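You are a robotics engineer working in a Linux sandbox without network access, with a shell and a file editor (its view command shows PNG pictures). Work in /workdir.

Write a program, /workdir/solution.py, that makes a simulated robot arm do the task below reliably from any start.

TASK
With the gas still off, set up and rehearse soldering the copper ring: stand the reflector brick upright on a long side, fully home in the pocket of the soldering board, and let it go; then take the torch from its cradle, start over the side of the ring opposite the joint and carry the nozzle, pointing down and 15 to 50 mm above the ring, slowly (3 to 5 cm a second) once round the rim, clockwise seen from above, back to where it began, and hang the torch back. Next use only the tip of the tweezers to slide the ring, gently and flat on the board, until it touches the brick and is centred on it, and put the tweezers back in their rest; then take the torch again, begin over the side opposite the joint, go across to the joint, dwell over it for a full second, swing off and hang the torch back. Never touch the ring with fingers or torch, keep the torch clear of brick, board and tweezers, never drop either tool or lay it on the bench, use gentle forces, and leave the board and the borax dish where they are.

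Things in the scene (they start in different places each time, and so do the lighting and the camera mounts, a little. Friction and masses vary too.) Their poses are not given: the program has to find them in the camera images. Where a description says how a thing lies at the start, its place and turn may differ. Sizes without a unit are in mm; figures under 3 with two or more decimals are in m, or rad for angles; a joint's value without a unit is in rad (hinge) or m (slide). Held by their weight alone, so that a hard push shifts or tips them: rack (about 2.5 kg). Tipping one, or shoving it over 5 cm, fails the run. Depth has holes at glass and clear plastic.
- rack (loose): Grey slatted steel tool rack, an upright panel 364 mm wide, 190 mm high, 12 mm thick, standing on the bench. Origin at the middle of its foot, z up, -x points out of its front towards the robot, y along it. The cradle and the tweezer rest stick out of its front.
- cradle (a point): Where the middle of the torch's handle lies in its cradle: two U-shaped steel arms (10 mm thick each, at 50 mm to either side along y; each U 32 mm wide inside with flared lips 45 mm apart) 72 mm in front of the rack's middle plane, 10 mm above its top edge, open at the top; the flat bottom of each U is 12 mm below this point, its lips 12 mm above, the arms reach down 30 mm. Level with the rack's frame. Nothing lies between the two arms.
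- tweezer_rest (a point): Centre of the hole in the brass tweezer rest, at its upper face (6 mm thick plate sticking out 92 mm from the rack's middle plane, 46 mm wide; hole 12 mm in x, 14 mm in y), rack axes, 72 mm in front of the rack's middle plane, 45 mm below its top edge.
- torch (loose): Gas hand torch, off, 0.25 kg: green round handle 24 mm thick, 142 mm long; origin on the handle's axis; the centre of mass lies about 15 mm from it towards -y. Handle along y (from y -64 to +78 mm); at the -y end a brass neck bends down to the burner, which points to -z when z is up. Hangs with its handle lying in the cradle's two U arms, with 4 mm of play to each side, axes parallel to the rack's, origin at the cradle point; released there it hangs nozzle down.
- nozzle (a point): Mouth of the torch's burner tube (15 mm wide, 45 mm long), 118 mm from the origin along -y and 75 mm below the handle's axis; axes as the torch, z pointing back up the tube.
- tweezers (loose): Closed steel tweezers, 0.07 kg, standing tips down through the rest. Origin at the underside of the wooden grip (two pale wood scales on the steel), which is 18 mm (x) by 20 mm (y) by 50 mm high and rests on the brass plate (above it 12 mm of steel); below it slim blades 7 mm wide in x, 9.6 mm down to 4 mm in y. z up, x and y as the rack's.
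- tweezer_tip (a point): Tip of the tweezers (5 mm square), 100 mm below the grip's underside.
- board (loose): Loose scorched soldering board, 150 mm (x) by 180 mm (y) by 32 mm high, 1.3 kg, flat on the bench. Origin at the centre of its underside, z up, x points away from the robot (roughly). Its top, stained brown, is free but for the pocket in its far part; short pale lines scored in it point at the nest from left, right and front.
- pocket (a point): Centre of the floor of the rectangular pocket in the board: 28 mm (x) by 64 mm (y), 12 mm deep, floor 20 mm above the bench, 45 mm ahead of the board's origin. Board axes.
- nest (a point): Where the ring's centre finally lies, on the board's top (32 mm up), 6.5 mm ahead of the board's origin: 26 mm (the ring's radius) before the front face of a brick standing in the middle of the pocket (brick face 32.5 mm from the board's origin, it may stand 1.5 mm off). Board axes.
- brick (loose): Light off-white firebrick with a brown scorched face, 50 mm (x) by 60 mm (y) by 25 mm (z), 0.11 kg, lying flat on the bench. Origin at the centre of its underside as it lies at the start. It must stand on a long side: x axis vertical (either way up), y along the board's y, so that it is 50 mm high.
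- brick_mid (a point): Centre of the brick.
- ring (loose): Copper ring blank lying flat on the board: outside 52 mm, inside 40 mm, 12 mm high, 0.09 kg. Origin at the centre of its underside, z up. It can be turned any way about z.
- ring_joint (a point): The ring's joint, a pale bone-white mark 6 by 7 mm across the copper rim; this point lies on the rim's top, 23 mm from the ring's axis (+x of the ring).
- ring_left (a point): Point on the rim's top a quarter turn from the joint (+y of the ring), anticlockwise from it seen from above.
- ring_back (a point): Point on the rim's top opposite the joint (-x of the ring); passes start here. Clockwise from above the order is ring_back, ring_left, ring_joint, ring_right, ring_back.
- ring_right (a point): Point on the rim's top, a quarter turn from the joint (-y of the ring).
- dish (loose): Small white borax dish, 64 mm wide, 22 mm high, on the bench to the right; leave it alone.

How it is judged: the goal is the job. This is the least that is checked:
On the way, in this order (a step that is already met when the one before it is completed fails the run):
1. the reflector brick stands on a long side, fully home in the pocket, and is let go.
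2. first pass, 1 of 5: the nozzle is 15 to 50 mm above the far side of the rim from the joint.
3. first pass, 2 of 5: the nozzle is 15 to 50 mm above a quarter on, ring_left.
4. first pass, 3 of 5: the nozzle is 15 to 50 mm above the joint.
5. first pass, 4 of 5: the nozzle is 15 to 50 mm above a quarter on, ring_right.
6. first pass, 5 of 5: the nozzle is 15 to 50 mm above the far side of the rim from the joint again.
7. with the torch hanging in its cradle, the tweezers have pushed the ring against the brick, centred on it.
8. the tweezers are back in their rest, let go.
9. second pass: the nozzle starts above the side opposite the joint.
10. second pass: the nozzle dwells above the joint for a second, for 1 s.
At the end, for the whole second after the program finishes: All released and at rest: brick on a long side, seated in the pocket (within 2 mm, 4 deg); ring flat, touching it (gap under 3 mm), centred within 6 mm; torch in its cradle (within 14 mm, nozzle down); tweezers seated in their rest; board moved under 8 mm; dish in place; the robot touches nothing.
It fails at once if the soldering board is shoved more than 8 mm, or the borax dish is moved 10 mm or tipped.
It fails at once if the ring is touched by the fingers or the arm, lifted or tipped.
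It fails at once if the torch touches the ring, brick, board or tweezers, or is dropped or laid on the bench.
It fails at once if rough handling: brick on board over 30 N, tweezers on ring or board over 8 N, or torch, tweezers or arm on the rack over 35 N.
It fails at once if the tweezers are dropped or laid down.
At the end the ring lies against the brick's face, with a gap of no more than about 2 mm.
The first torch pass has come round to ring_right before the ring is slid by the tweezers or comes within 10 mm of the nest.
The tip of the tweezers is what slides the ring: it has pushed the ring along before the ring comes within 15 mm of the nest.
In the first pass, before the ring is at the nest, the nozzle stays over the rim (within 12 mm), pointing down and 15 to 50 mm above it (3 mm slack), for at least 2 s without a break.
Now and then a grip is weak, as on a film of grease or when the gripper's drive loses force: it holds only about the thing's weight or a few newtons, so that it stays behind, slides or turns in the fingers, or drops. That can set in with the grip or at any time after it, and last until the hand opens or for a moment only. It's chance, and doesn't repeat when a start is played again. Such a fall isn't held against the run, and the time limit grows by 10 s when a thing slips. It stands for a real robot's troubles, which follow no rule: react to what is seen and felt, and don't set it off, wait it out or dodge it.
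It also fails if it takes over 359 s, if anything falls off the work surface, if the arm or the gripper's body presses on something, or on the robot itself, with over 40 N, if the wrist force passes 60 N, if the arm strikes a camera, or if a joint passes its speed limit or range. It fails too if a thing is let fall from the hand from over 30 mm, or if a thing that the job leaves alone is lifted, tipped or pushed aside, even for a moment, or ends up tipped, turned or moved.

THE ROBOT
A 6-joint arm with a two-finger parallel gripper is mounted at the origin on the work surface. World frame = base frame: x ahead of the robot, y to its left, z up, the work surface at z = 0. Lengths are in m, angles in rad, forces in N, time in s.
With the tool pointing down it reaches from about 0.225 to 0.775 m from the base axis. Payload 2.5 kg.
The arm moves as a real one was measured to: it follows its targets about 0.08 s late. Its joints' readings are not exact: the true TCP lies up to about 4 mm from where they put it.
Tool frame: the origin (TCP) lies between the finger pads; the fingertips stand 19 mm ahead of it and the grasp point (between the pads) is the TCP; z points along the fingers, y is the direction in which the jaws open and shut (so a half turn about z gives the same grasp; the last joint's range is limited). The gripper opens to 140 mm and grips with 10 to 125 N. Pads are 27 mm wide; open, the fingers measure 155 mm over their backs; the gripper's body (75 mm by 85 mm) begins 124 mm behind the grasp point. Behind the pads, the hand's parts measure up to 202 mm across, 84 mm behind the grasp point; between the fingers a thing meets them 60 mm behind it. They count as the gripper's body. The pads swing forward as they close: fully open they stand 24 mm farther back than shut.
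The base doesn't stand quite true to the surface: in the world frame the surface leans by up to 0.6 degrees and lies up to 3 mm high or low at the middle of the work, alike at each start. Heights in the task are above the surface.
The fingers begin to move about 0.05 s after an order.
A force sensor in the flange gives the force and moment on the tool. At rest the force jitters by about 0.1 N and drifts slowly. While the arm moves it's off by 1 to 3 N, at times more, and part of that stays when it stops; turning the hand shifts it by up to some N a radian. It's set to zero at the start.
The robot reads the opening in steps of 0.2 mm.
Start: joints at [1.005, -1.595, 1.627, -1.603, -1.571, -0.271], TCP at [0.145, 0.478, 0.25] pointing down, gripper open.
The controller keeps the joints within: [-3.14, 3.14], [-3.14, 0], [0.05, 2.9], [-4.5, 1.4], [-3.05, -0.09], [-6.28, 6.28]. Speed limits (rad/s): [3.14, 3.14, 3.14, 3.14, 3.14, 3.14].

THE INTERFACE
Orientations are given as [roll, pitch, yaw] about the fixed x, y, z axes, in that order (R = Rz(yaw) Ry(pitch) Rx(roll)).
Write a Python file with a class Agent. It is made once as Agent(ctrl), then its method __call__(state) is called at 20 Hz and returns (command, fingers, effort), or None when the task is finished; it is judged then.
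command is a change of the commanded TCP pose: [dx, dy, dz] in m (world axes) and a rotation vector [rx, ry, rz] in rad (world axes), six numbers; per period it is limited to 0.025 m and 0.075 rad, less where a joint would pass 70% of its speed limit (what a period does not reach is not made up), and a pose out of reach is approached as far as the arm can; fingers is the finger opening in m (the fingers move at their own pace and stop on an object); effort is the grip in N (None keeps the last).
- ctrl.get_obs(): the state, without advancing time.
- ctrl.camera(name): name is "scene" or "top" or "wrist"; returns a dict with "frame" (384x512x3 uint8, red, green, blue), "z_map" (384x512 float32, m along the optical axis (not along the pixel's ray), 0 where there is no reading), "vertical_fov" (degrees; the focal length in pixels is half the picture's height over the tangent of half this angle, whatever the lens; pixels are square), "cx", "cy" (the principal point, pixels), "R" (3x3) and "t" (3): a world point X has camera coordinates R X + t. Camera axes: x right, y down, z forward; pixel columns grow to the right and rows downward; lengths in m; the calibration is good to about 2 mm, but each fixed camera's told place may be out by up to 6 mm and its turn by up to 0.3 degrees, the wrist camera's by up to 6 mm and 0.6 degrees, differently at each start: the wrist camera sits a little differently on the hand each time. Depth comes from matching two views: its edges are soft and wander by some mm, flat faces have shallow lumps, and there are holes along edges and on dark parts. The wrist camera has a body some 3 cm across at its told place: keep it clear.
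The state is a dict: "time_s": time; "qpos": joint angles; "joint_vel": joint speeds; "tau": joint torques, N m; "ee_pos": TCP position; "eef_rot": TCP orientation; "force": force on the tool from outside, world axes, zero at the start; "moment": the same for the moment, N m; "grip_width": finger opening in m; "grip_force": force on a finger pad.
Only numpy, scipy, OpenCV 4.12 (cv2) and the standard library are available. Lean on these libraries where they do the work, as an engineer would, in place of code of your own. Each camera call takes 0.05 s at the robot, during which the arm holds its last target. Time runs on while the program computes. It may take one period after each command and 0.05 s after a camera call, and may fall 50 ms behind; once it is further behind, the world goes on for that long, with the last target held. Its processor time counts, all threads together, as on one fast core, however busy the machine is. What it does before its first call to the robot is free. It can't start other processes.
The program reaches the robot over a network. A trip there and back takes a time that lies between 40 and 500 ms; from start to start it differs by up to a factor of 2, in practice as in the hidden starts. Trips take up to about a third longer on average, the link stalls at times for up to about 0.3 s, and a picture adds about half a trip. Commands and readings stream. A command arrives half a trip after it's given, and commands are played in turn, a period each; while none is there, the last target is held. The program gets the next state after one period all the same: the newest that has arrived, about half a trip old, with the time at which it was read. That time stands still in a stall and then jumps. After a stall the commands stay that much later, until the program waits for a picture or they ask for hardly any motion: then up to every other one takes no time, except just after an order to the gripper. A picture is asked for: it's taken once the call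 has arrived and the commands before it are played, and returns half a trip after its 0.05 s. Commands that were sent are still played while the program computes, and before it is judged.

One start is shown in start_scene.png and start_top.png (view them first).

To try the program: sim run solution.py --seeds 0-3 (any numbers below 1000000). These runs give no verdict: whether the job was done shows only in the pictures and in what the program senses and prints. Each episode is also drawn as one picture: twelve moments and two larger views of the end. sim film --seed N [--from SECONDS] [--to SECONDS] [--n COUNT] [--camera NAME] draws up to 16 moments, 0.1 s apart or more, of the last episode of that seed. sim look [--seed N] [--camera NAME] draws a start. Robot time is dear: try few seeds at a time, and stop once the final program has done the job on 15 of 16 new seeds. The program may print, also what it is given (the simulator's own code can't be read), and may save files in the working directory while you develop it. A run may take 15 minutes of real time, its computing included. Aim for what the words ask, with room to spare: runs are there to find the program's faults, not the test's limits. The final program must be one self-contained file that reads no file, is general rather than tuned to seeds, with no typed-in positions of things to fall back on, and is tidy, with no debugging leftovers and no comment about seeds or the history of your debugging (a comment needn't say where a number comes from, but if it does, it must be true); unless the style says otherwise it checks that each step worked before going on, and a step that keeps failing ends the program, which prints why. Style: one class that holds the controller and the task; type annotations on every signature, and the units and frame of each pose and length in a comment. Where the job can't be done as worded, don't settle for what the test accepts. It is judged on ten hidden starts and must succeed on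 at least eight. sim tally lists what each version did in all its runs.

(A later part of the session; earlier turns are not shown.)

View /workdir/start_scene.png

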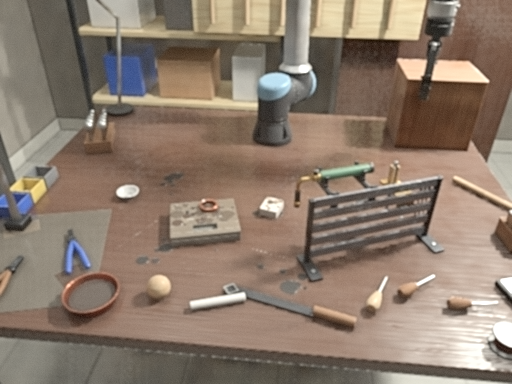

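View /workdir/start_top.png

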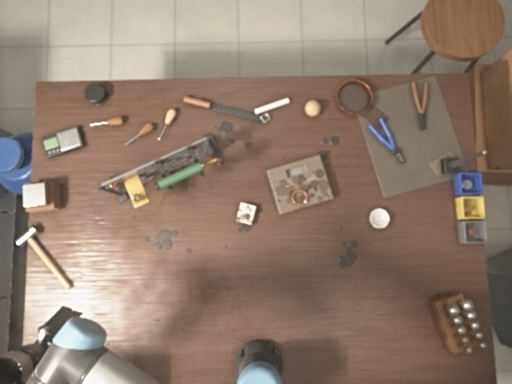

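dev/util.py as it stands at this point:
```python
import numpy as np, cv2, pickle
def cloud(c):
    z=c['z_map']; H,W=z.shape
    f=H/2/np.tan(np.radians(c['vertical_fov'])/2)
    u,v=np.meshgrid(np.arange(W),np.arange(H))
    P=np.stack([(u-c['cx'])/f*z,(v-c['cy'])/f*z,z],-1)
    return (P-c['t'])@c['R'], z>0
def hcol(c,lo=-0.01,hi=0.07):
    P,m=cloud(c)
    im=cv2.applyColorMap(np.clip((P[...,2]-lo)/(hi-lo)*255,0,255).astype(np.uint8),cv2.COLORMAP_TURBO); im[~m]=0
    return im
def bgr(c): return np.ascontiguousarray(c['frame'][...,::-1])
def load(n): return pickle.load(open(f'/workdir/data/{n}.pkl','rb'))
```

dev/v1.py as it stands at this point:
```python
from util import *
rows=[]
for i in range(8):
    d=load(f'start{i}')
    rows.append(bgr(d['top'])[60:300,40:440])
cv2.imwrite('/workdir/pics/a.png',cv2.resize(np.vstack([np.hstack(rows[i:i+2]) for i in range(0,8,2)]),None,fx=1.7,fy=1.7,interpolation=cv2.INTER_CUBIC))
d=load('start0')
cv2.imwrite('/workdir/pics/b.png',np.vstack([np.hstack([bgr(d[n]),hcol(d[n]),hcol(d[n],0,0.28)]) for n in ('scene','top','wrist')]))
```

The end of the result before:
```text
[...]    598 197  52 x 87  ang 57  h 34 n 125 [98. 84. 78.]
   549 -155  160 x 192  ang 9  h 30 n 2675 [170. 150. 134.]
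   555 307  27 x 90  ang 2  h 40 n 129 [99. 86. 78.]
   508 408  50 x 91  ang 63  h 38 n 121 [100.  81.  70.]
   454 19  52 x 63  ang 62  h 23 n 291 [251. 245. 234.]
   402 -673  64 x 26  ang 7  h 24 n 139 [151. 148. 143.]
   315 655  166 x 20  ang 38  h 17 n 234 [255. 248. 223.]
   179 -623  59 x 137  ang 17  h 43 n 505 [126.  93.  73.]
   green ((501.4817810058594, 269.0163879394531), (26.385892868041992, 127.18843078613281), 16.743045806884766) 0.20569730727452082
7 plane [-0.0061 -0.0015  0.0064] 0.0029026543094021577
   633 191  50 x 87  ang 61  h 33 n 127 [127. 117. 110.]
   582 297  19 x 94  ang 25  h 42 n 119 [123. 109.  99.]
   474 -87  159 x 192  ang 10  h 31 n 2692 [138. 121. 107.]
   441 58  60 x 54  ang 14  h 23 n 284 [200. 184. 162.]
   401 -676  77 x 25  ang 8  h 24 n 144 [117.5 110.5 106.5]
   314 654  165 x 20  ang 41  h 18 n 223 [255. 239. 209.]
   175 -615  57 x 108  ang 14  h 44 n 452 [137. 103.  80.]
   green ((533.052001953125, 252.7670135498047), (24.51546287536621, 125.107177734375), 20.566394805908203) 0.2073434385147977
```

```bash
cd /workdir/dev; cat > explore.py <<'EOF'
import numpy as np, cv2, pickle, os
from scipy.spatial.transform import Rotation as Rot
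def cloud(c):
    z=c['z_map']; H,W=z.shape
    f=H/2/np.tan(np.radians(c['vertical_fov'])/2)
    u,v=np.meshgrid(np.arange(W),np.arange(H))
    P=np.stack([(u-c['cx'])/f*z,(v-c['cy'])/f*z,z],-1)
    return (P-c['t'])@c['R'], z>0
def down(yaw,tilt=0): return Rot.from_euler('z',yaw)*Rot.from_euler('y',-tilt)*Rot.from_euler('x',np.pi)
class Agent:
    def __init__(s, ctrl):
        s.c=ctrl; st=ctrl.get_obs(); s.p=st['ee_pos'].copy(); s.R=Rot.from_euler('xyz',st['eef_rot']); s.w=.14; s.e=20
        s.g=s.task(); s.log=[]; s.pics={}
    def __call__(s, st):
        s.st=st; s.log.append((st,s.p.copy(),s.R.as_quat(),s.w))
        try: return next(s.g), s.w, s.e
        except StopIteration:
            key='%d'%(abs(s.pics['top']['t'][0])*1e6)
            pickle.dump(dict(log=s.log,pics=s.pics),open(f'/workdir/data/ex{key}.pkl','wb')); print(key); return None
    def move(s,p,R=None,v=.25,w=.9):
        R=s.R if R is None else R; p0=s.p.copy(); R0=s.R; rv=(R*R0.inv()).as_rotvec(); p=np.array(p,float)
        n=int(max(np.linalg.norm(p-p0)/v,np.linalg.norm(rv)/w,.2)*1.5/.05)+1
        for i in range(1,n+1):
            u=i/n; u=u*u*(3-2*u); pn=p0+u*(p-p0); Rn=Rot.from_rotvec(u*rv)*R0
            c=np.r_[pn-s.p,(Rn*s.R.inv()).as_rotvec()]; s.p=pn; s.R=Rn; yield c
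    def wait(s,n):
        for _ in range(n): yield np.zeros(6)
    def pic(s,name,n=8):
        yield from s.wait(n); c=s.c.camera('wrist'); yield from s.wait(2); c['st']=s.st; c['cmd']=(s.p.copy(),s.R.as_matrix()); s.pics[name]=c
    def task(s):
        c=s.pics['top']=s.c.camera('top'); s.pics['scene']=s.c.camera('scene'); P,m=cloud(c); r=np.hypot(P[...,0],P[...,1]); q0=m&(r>.2)&(r<.7)&(P[...,0]>.15)
        k=q0&(abs(P[...,2])<.03)
        for _ in range(3):
            p=np.linalg.lstsq(np.c_[P[k][:,:2],np.ones(k.sum())],P[k][:,2],rcond=None)[0]; h=P[...,2]-P[...,:2]@p[:2]-p[2]; k=q0&(abs(h)<.007)
        n,lab=cv2.connectedComponents((q0&(cv2.medianBlur(h.astype(np.float32),3)>.013)&(h<.07)).astype(np.uint8))
        for j in range(1,n):
            q=lab==j
            if q.sum()<200: continue
            (x,y),(a,b),an=cv2.minAreaRect((P[q][:,:2]*1000).astype(np.float32))
            if a<b: a,b,an=b,a,an+90
            if q.sum()>2000: B=np.array([x,y,0])/1000; by=np.radians((an)%180-90)
            elif a<72 and np.median(c['frame'][q])>150: K=np.array([x,y,0])/1000; ky=np.radians((an+90)%180-90)
        f=c['frame'].astype(int); g=q0&(f[...,1]-f[...,0]>15)&(f[...,1]>f[...,2])&(h>.15)
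        (x,y),(a,b),an=cv2.minAreaRect((P[g][:,:2]*1000).astype(np.float32))
        if a<b: an+=90
        T=np.array([x,y,0])/1000; ty=np.radians(an%180-90); print(B,by,K,ky,T,ty)
        Z=np.array([0,0,1.])
        yield from s.move([.35,.2,.3],down(.6))
        yield from s.move(K+Z*.2-[.05,0,0],down(0))
        for w in (.14,.08,.04,.02,0.):
            s.w=w; yield from s.pic(f'f{int(w*1000)}',25)
        s.w=.08
        yield from s.move(K+Z*.08,down(0)); yield from s.pic('brick')
        yield from s.move(K+Z*.12,down(ky-np.pi/2)); yield from s.pic('brick2')
        yield from s.move(K+Z*.07+down(ky-np.pi/2).apply([.04,0,0]),down(ky-np.pi/2,-np.pi/4)); yield from s.pic('brick_t')
        yield from s.move(K+Z*.15,down(ky-np.pi/2))
        yield from s.move(B+Z*.15,down(by))
        for i,a in enumerate((0,np.pi/2,np.pi*.95,np.pi/2,0,-np.pi/2)):
            yield from s.move(B+Z*.12,down(by+a)); yield from s.pic(f'board{i}')
        yield from s.move(B+Z*.12,down(by))
        yield from s.move(B+Z*.075,down(by)); yield from s.pic('board_low')
        yield from s.move(B+Z*.1,down(by,np.pi/4)); yield from s.pic('board_t')
        yield from s.move(B+Z*.32,down(by))
        yield from s.move(T+Z*.3,down(ty)); yield from s.pic('torch0')
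        yield from s.move(T+Z*.3,down(ty+np.pi/2)); yield from s.pic('torch1')
        yield from s.move(T+Z*.25,down(ty+np.pi/2)); yield from s.pic('torch2')
        yield from s.move(T+Z*.3,down(ty-np.pi/4))
        yield from s.move(T+Z*.3,down(ty-np.pi/2)); yield from s.pic('torch3')
        yield from s.move(T+Z*.25,down(ty-np.pi/2)); yield from s.pic('torch4')
        W=T+.14*np.array([-np.sin(ty),np.cos(ty),0])
        yield from s.move(W+Z*.27,down(ty-np.pi/2)); yield from s.pic('tw0')
        yield from s.move(W+Z*.27,down(ty)); yield from s.pic('tw1')
EOF
cd ..; time sim run dev/explore.py --seeds 0-2; ls data pics
```

```text
seed 0: ran (71.41 s, 0.07 s of it while the program computed)
  peaks (forces smoothed over 0.04 s; joint_speed as a share of its limit): {'wrist_N': 3.06, 'joint_speed': 0.57}
  printed:
    [ 0.5195459  -0.21022678  0.        ] -0.13974112240252878 [0.43042303 0.03132317 0.        ] 0.09813913400034441 [0.57589539 0.19064825 0.        ] 0.28236991037503045
    6174
seed 1: ran (73.57 s)
  peaks (forces smoothed over 0.04 s; joint_speed as a share of its limit): {'wrist_N': 1.92, 'joint_speed': 0.57}
  printed:
    [ 0.51295496 -0.14433856  0.        ] -0.0899594510940046 [0.4595686  0.12556813 0.        ] 0.3407815219064428 [0.58908337 0.27442142 0.        ] 0.4251762313236996
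    16060
seed 2: ran (75.53 s)
  peaks (forces smoothed over 0.04 s; joint_speed as a share of its limit): {'wrist_N': 1.92, 'joint_speed': 0.51}
  printed:
    [ 0.5355318  -0.10749637  0.        ] 0.15543679518204703 [0.45949249 0.07363864 0.        ] 0.01760307868650344 [0.60677802 0.22381239 0.        ] 0.28427726634774525
    19534
seed 0 drawn, picture: /workdir/pics/film_11_0.png
seed 1 drawn, picture: /workdir/pics/film_11_1.png
seed 2 drawn, picture: /workdir/pics/film_11_2.png
3 run
data:
ex16060.pkl
ex19534.pkl
ex6174.pkl
start0.pkl
start1.pkl
start2.pkl
start3.pkl
start4.pkl
start5.pkl
start6.pkl
start7.pkl

pics:
a.png
b.png
film_11_0.png
film_11_1.png
film_11_2.png

real	1m20.801s
user	0m0.043s
sys	0m0.012s
```

```bash
cd /workdir/dev; cat > v3.py <<'EOF'
from util import *
import sys
d=load(sys.argv[1])['pics']
names=sys.argv[2].split(',')
ims=[]
for n in names:
    im=bgr(d[n]).copy(); cv2.putText(im,n,(5,15),0,.5,(0,255,255),1); ims.append(im)
while len(ims)%3: ims.append(ims[0]*0)
cv2.imwrite('/workdir/pics/a.png',np.vstack([np.hstack(ims[i:i+3]) for i in range(0,len(ims),3)]))
EOF
python3 v3.py ex6174 f80,f40,f0,brick,brick_t,board0,board1,board_low,board_t,torch0,torch2,torch4,torch3,tw0,tw1
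```

View /workdir/pics/a.png

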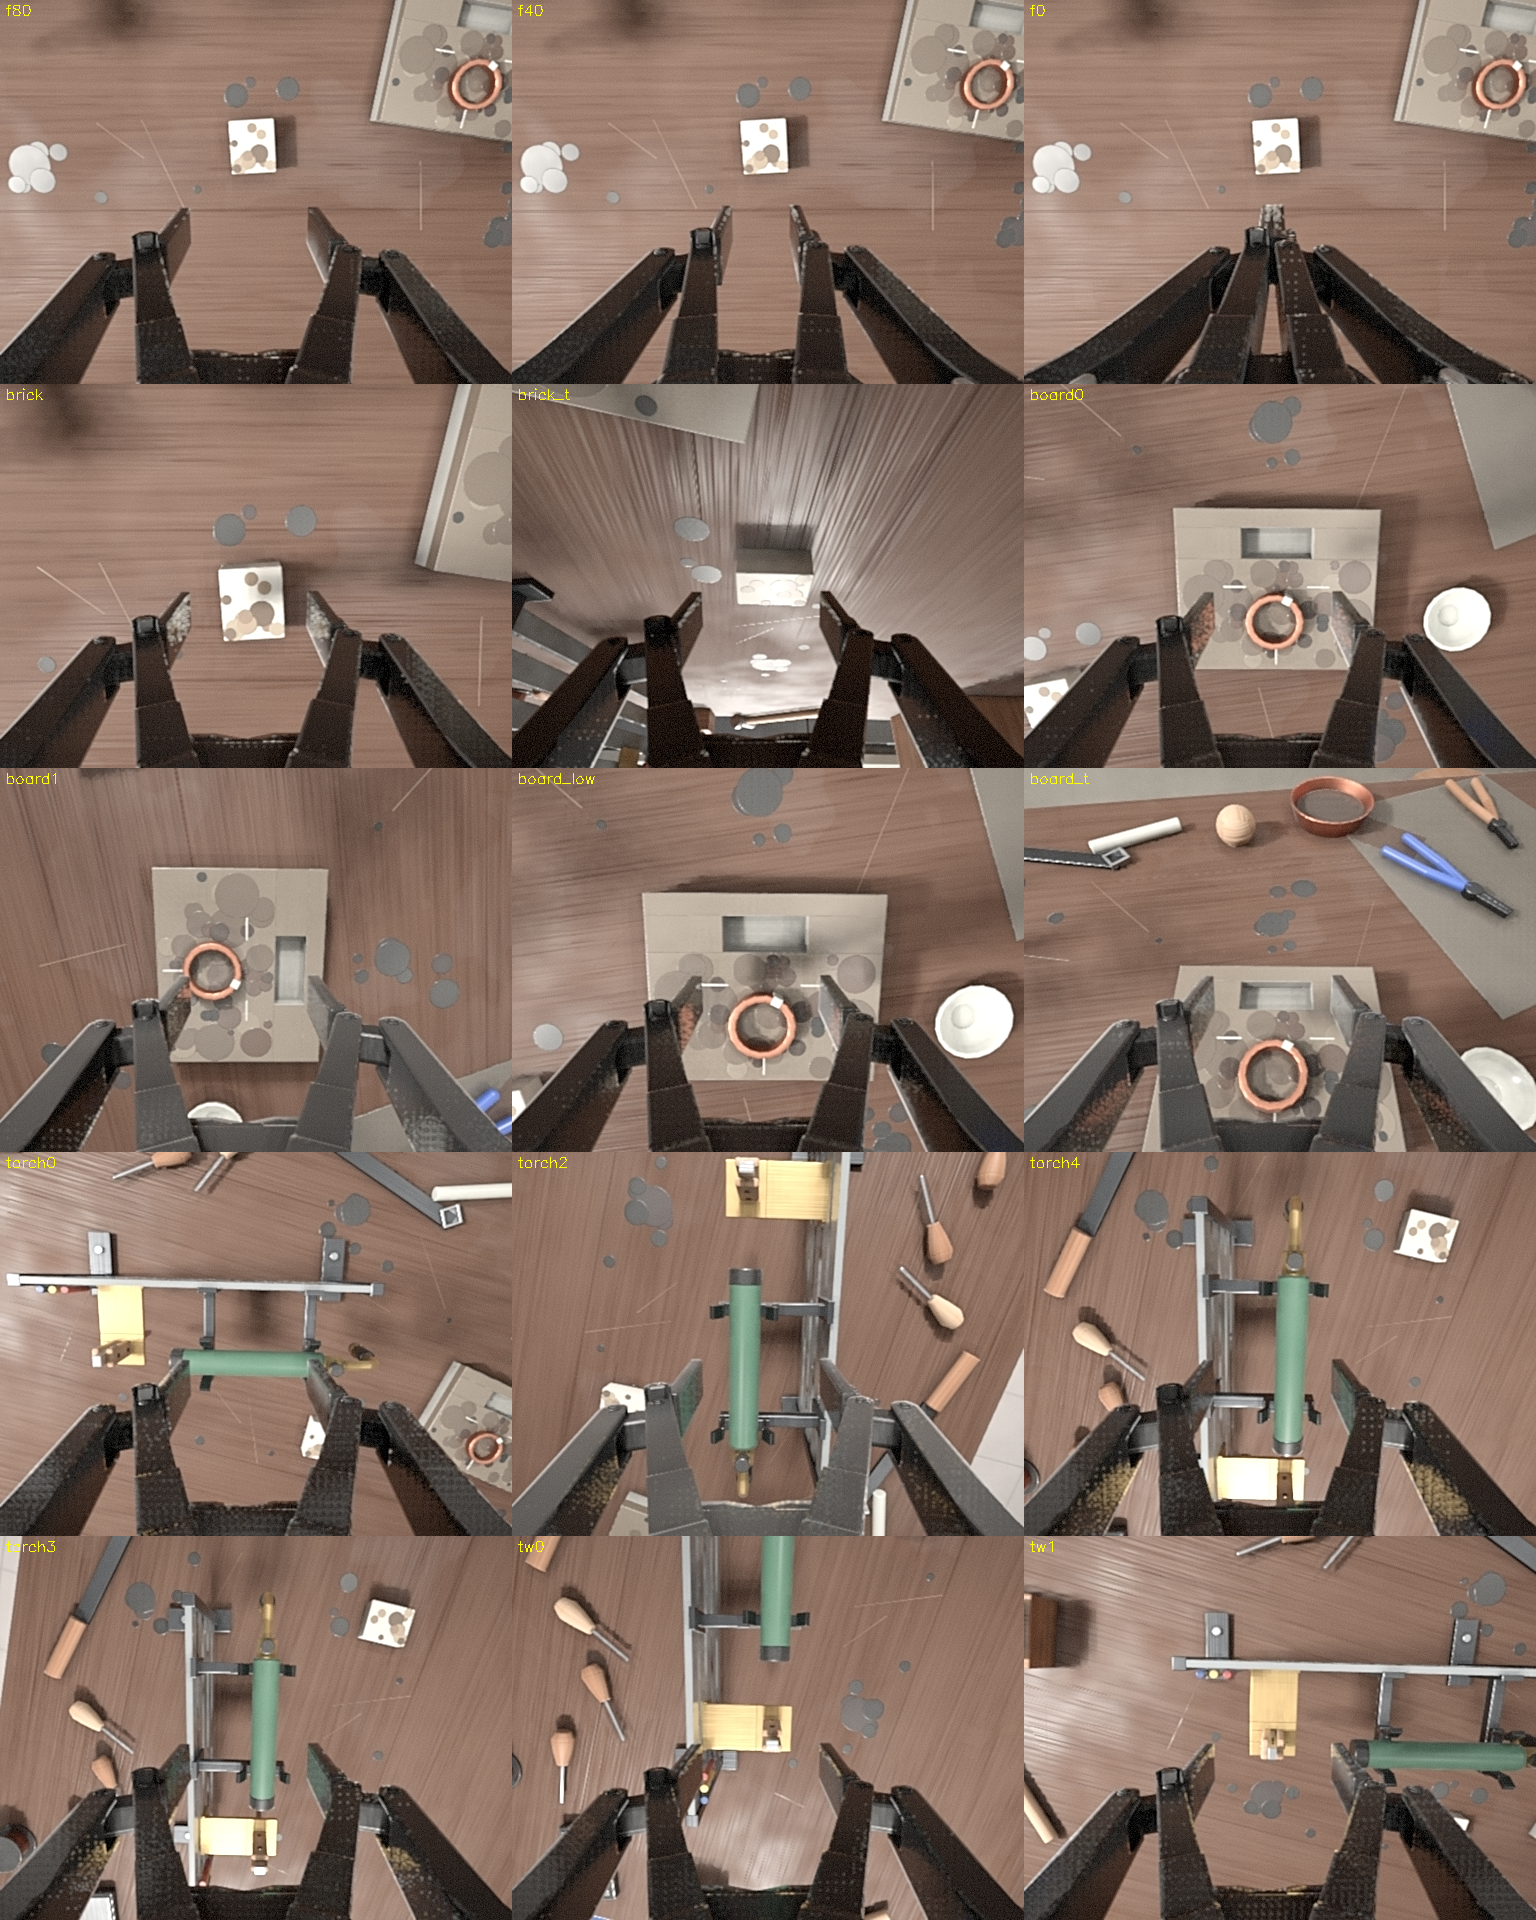

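```bash
cd /workdir/dev; cat > v4.py <<'EOF'
from util import *
import sys
np.set_printoptions(precision=4,suppress=True,linewidth=160)
for key in ('ex6174','ex16060','ex19534'):
    D=load(key); d=D['pics']
    print(key)
    for n,c in d.items():
        P,m=cloud(c); k=m&(abs(P[...,2])<.02)&(np.hypot(P[...,0],P[...,1])<.8)&(c['z_map']<(.6 if n not in('top','scene') else 3))
        k0=k.copy(); ctr=np.array([.5,0])
        for t in (.006,.003,.002,.002):
            p=np.linalg.lstsq(np.c_[P[k][:,:2]-ctr,np.ones(k.sum())],P[k][:,2],rcond=None)[0]; h=P[...,2]-(P[...,:2]-ctr)@p[:2]-p[2]; k=k0&(abs(h)<t)
        s=''
        if 'st' in c:
            st=c['st']; s=(st['ee_pos']-c['cmd'][0])*1000,st['force'],st['grip_width']
        print('%10s'%n,p*1000,'sd %.2f'%(h[k].std()*1000),s)
        c['h']=h
d=load('ex6174')['pics']
def hc(c,lo,hi): return hcol(c,lo,hi)
ims=[hc(d['f40'],0.15,.3),hc(d['f0'],.15,.3),hc(d['brick'],-.005,.04),hc(d['board0'],0,.055),hc(d['board_low'],.02,.055),hc(d['board_t'],.02,.055),hc(d['torch4'],.12,.23),hc(d['tw0'],.12,.23),hc(d['tw1'],.12,.23),hc(d['torch0'],.12,.23),hc(d['f0'],-.003,.013),hc(d['brick_t'],-.005,.04)]
cv2.imwrite('/workdir/pics/a.png',np.vstack([np.hstack(ims[i:i+3]) for i in range(0,len(ims),3)]))
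EOF
python3 v4.py
```

View /workdir/pics/a.png

```text
ex6174
       top [-8.7013  4.3259  4.5301] sd 1.12 
     scene [-10.2395   6.8922   9.2562] sd 1.12 
      f140 [-15.7096   6.3118   3.1573] sd 0.78 (array([ 0.0031, -0.0016, -0.0005]), array([ 6.719 , -6.8077, -0.1097]), 0.14007)
       f80 [-15.8175   6.2968   3.1486] sd 0.78 (array([ 0.0027, -0.0015,  0.0038]), array([ 6.7095, -6.7764, -0.5411]), 0.08004)
       f40 [-15.7707   6.2932   3.1507] sd 0.79 (array([-0.0011, -0.0004,  0.0026]), array([ 6.9306, -6.794 , -0.2948]), 0.04002)
       f20 [-15.7485   6.3257   3.1535] sd 0.78 (array([ 0.0027, -0.0015,  0.0038]), array([ 7.0307, -6.7917, -0.3441]), 0.02001)
        f0 [-15.8057   6.3361   3.1483] sd 0.78 (array([ 0.0031, -0.0016, -0.0005]), array([ 6.9224, -6.7033, -0.2445]), 0.0)
     brick [-15.5983   6.1406   3.339 ] sd 0.70 (array([-0.0006,  0.    , -0.0047]), array([ 6.6086, -7.1563, -0.0768]), 0.08004)
    brick2 [-3.5894  1.5055  4.4702] sd 0.72 (array([-0.0025,  0.0005, -0.0025]), array([  0.2486, -16.6758,  -0.6936]), 0.08004)
   brick_t [-6.0463  5.5057  5.8964] sd 0.63 (array([ 0.0024,  0.0002, -0.0008]), array([ -0.4061, -12.8354,  -6.0807]), 0.08004)
    board0 [-15.414    7.5597   5.5809] sd 0.77 (array([0.0023, 0.0024, 0.    ]), array([ 6.8159, -8.3623, -0.815 ]), 0.08004)
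    board1 [-23.0351  -3.5201   3.4173] sd 0.74 (array([0.0023, 0.0024, 0.    ]), array([-1.8973,  0.205 , -0.2381]), 0.08004)
    board2 [-12.7759 -11.0717   1.7332] sd 0.75 (array([-0.    , -0.0008,  0.    ]), array([-9.7861, -6.4309,  0.1004]), 0.08004)
    board3 [-23.0596  -3.4857   3.4217] sd 0.74 (array([ 0.0045, -0.004 ,  0.0056]), array([-1.3037,  0.4886,  0.0206]), 0.08004)
    board4 [-15.362    7.6365   5.6034] sd 0.76 (array([0.0023, 0.0024, 0.    ]), array([ 6.5835, -8.632 ,  0.0436]), 0.08004)
    board5 [-4.4504  1.0572  4.0232] sd 0.73 (array([-0.0025, -0.007 ,  0.    ]), array([ -1.6684, -16.1904,  -0.5166]), 0.08004)
 board_low [-15.6721   7.8968   5.5119] sd 0.73 (array([-0.0032,  0.0015, -0.0045]), array([ 6.2804, -8.6209, -0.062 ]), 0.08004)
   board_t [-16.564    6.1568   1.2775] sd 0.77 (array([-0.0012,  0.0041, -0.0049]), array([ 4.504 , -8.1966,  5.7803]), 0.08004)
    torch0 [-15.1832   3.6549   5.7909] sd 0.86 (array([ 0.0042,  0.0017, -0.0059]), array([ 5.8767, -5.5995, -0.8768]), 0.08004)
    torch1 [-17.232   -9.3794   8.4499] sd 0.86 (array([ 0.0007, -0.0026, -0.0071]), array([-4.6676, -0.1787, -0.0003]), 0.08004)
    torch2 [-17.2497  -9.4681   8.2233] sd 0.83 (array([ 0.0019, -0.0024, -0.002 ]), array([-5.3628, -0.301 ,  0.2928]), 0.08004)
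    torch3 [-1.8317  1.8932  5.196 ] sd 0.87 (array([-0.0009, -0.0027,  0.    ]), array([  1.4939, -15.1639,  -0.3861]), 0.08004)
    torch4 [-1.8519  1.8955  4.9613] sd 0.83 (array([-0.0004,  0.0045, -0.002 ]), array([  0.7511, -16.0106,   0.3312]), 0.08004)
       tw0 [-0.1815  1.7542  5.4998] sd 0.84 (array([-0.0005, -0.0012,  0.0016]), array([  1.6785, -16.3585,  -0.2394]), 0.08004)
       tw1 [-13.5978   3.5212   5.3591] sd 0.84 (array([-0.0015,  0.0026, -0.0031]), array([ 6.0311, -5.0996, -0.172 ]), 0.08004)
ex16060
       top [-8.8739  7.9161 -5.6062] sd 1.13 
     scene [-5.4543  6.9802 -1.9987] sd 1.11 
      f140 [-14.7739  -0.6072   0.2516] sd 0.79 (array([ 0.0004, -0.0004, -0.0009]), array([-7.2164,  0.5694, -0.1806]), 0.14007)
       f80 [-14.7195  -0.6097   0.2679] sd 0.79 (array([ 0.0011, -0.0004,  0.0037]), array([-7.1061,  0.8386, -0.2612]), 0.08004)
       f40 [-14.6495  -0.6493   0.2731] sd 0.78 (array([ 0.0019, -0.0053, -0.0009]), array([-7.2709,  0.5408,  0.1529]), 0.04002)
       f20 [-14.6651  -0.6952   0.2861] sd 0.78 (array([ 0.005 , -0.0005,  0.0049]), array([-6.9291,  0.3971,  0.031 ]), 0.02001)
        f0 [-14.7029  -0.6836   0.2691] sd 0.78 (array([ 0.0011, -0.0004,  0.0037]), array([-7.3556,  0.2616,  0.265 ]), 0.0)
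     brick [-14.7519  -0.7237   1.3429] sd 0.70 (array([ 0.0041, -0.0019, -0.0007]), array([-7.1462,  0.0254,  0.0238]), 0.08004)
    brick2 [-9.2003  1.0658  1.1953] sd 0.73 (array([-0.0022, -0.0018, -0.0046]), array([-8.1485,  6.4409, -0.3648]), 0.08004)
   brick_t [-10.841    4.6807   3.2507] sd 0.64 (array([ 0.0039, -0.0041,  0.    ]), array([-7.8517,  2.5651,  1.082 ]), 0.08004)
    board0 [-17.1552   1.8292   0.9911] sd 0.73 (array([ 0.0037, -0.0013, -0.0005]), array([-7.1155,  0.8412,  0.0356]), 0.08004)
    board1 [-16.7076  -5.0599  -0.0542] sd 0.73 (array([ 0.0037, -0.0013, -0.0005]), array([1.4041, 1.3856, 0.182 ]), 0.08004)
    board2 [-10.4046  -5.2776  -0.0569] sd 0.73 (array([ 0.0042, -0.0015,  0.0057]), array([0.8826, 7.9396, 0.4757]), 0.08004)
    board3 [-16.7557  -5.1051  -0.0608] sd 0.73 (array([-0.003 , -0.0018, -0.0061]), array([1.244 , 0.9912, 0.3153]), 0.08004)
    board4 [-17.0794   1.8693   0.9957] sd 0.73 (array([ 0.0042, -0.0015,  0.0057]), array([-5.9957, -0.2767,  0.214 ]), 0.08004)
    board5 [-10.1989   2.1633   1.06  ] sd 0.73 (array([-0.0026, -0.0021,  0.0001]), array([-7.2975,  8.4904,  0.4314]), 0.08004)
 board_low [-17.1003   1.8994   1.2335] sd 0.70 (array([ 0.0016, -0.0045,  0.0002]), array([-7.4372,  0.3381,  0.1669]), 0.08004)
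   board_t [-17.5809   2.4279  -1.9353] sd 0.75 (array([-0.0032, -0.0019, -0.0055]), array([-8.6988,  0.628 , -3.4856]), 0.08004)
    torch0 [-13.3551  -2.9374   2.9277] sd 0.87 (array([ 0.0044, -0.0015,  0.0025]), array([-4.5747, -0.8439,  0.5859]), 0.08004)
    torch1 [-9.5258 -8.8057  4.1718] sd 0.87 (array([ 0.0006, -0.0024,  0.0013]), array([1.8465, 3.5755, 0.1009]), 0.08004)
    torch2 [-9.5968 -8.7926  4.3263] sd 0.83 (array([-0.0015, -0.0029,  0.0015]), array([2.352 , 4.2425, 0.0832]), 0.08004)
    torch3 [-7.3838  0.8471  1.476 ] sd 0.87 (array([-0.0025, -0.0031, -0.0046]), array([-8.5053,  5.7532,  0.6279]), 0.08004)
    torch4 [-7.3429  0.9063  1.6287] sd 0.83 (array([-0.0038,  0.0044, -0.0061]), array([-8.5336,  5.2233,  0.2185]), 0.08004)
       tw0 [-5.7309  0.8718  1.8849] sd 0.84 (array([ 0.0007, -0.0023, -0.0002]), array([-8.1271,  6.1062,  0.0091]), 0.08004)
       tw1 [-11.872   -3.0688   3.5469] sd 0.84 (array([ 0.0019, -0.0018, -0.008 ]), array([-4.382 , -1.3098, -0.3328]), 0.08004)
ex19534
       top [-4.5526  3.24    8.6386] sd 1.12 
     scene [-6.4972  8.3442 -2.7481] sd 1.11 
      f140 [-12.7536  -6.7419  -0.24  ] sd 0.79 (array([-0.0014, -0.0018, -0.0037]), array([-1.3359, -0.5781,  0.7848]), 0.14007)
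       f80 [-12.8003  -6.7746  -0.2448] sd 0.78 (array([-0.0014, -0.0018, -0.0037]), array([-1.1547, -0.8456,  0.5695]), 0.08004)
       f40 [-12.7347  -6.7474  -0.2356] sd 0.79 (array([-0.0023,  0.0031, -0.0037]), array([-1.2346, -0.8537,  0.504 ]), 0.04002)
       f20 [-12.7427  -6.8092  -0.2418] sd 0.79 (array([-0.0013,  0.0021,  0.001 ]), array([-1.0903, -0.9983,  0.5292]), 0.02001)
        f0 [-12.7058  -6.7545  -0.2359] sd 0.79 (array([ 0.0016,  0.0025, -0.0025]), array([-1.3312, -1.1585,  0.6301]), 0.0)
     brick [-12.7104  -6.818    0.4131] sd 0.70 (array([-0.0037,  0.0001, -0.0057]), array([-2.0932, -0.9734, -0.014 ]), 0.08004)
    brick2 [-15.1376  -2.1065  -0.0919] sd 0.73 (array([-0.0079,  0.0006, -0.0081]), array([-3.942 ,  1.5818,  0.3963]), 0.08004)
   brick_t [-20.2592   1.5235   2.8789] sd 0.63 (array([ 0.0023, -0.0007, -0.0016]), array([-3.8442,  0.1783, -0.0131]), 0.08004)
    board0 [-13.7062  -5.6626  -0.7442] sd 0.73 (array([ 0.0001, -0.0045, -0.0001]), array([-2.3621, -1.894 , -0.3144]), 0.08004)
    board1 [-9.3126 -2.3166 -0.4761] sd 0.73 (array([-0.0034, -0.0028, -0.0013]), array([-0.3053,  0.2765,  0.1973]), 0.08004)
    board2 [-11.9264   1.939    0.1351] sd 0.73 (array([ 0.0014,  0.0019, -0.0001]), array([-1.6062,  2.3486, -0.1685]), 0.08004)
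    board3 [-9.2445 -2.2995 -0.4715] sd 0.74 (array([-0.0034, -0.0028, -0.0013]), array([0.563 , 0.6978, 0.3   ]), 0.08004)
    board4 [-13.7142  -5.5687  -0.728 ] sd 0.73 (array([ 0.0001, -0.0045, -0.0001]), array([-2.2257, -1.2506, -0.1654]), 0.08004)
    board5 [-16.871   -1.128   -0.0956] sd 0.73 (array([ 0.0014,  0.0019, -0.0001]), array([-3.5429,  0.6762, -0.4449]), 0.08004)
 board_low [-13.6831  -5.5849  -0.6181] sd 0.70 (array([ 0.0005, -0.0047, -0.0011]), array([-1.4114, -1.5881,  0.0497]), 0.08004)
   board_t [-15.4616   2.9472  -3.6673] sd 0.72 (array([0.0012, 0.0019, 0.0005]), array([-2.1037, -1.5293, -0.533 ]), 0.08004)
    torch0 [-9.2716 -7.7673  2.7238] sd 0.87 (array([-0.0007, -0.0053, -0.0047]), array([-1.815 , -1.6076, -0.1396]), 0.08004)
    torch1 [-5.1836 -3.8144  1.4862] sd 0.87 (array([ 0.0032, -0.0048, -0.0035]), array([0.1591, 1.0469, 0.0945]), 0.08004)
    torch2 [-5.1509 -3.957   1.5428] sd 0.83 (array([ 0.0007, -0.0012, -0.0092]), array([-0.8086,  0.802 , -0.4675]), 0.08004)
    torch3 [-12.8405  -3.7121   2.2718] sd 0.87 (array([-0.0034,  0.002 , -0.0047]), array([-3.8792,  0.5467, -0.6651]), 0.08004)
    torch4 [-12.8952  -3.6305   2.2748] sd 0.83 (array([ 0.004 , -0.0046,  0.0043]), array([-4.2767,  0.5539,  0.609 ]), 0.08004)
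       tw0 [-11.2333  -3.7725   3.0098] sd 0.85 (array([-0.0019, -0.0002, -0.0054]), array([-3.9081,  0.441 , -0.5099]), 0.08004)
       tw1 [-7.8264 -7.9249  4.203 ] sd 0.85 (array([ 0.0032, -0.0025, -0.0042]), array([-1.5913, -1.2936,  0.0259]), 0.08004)
```

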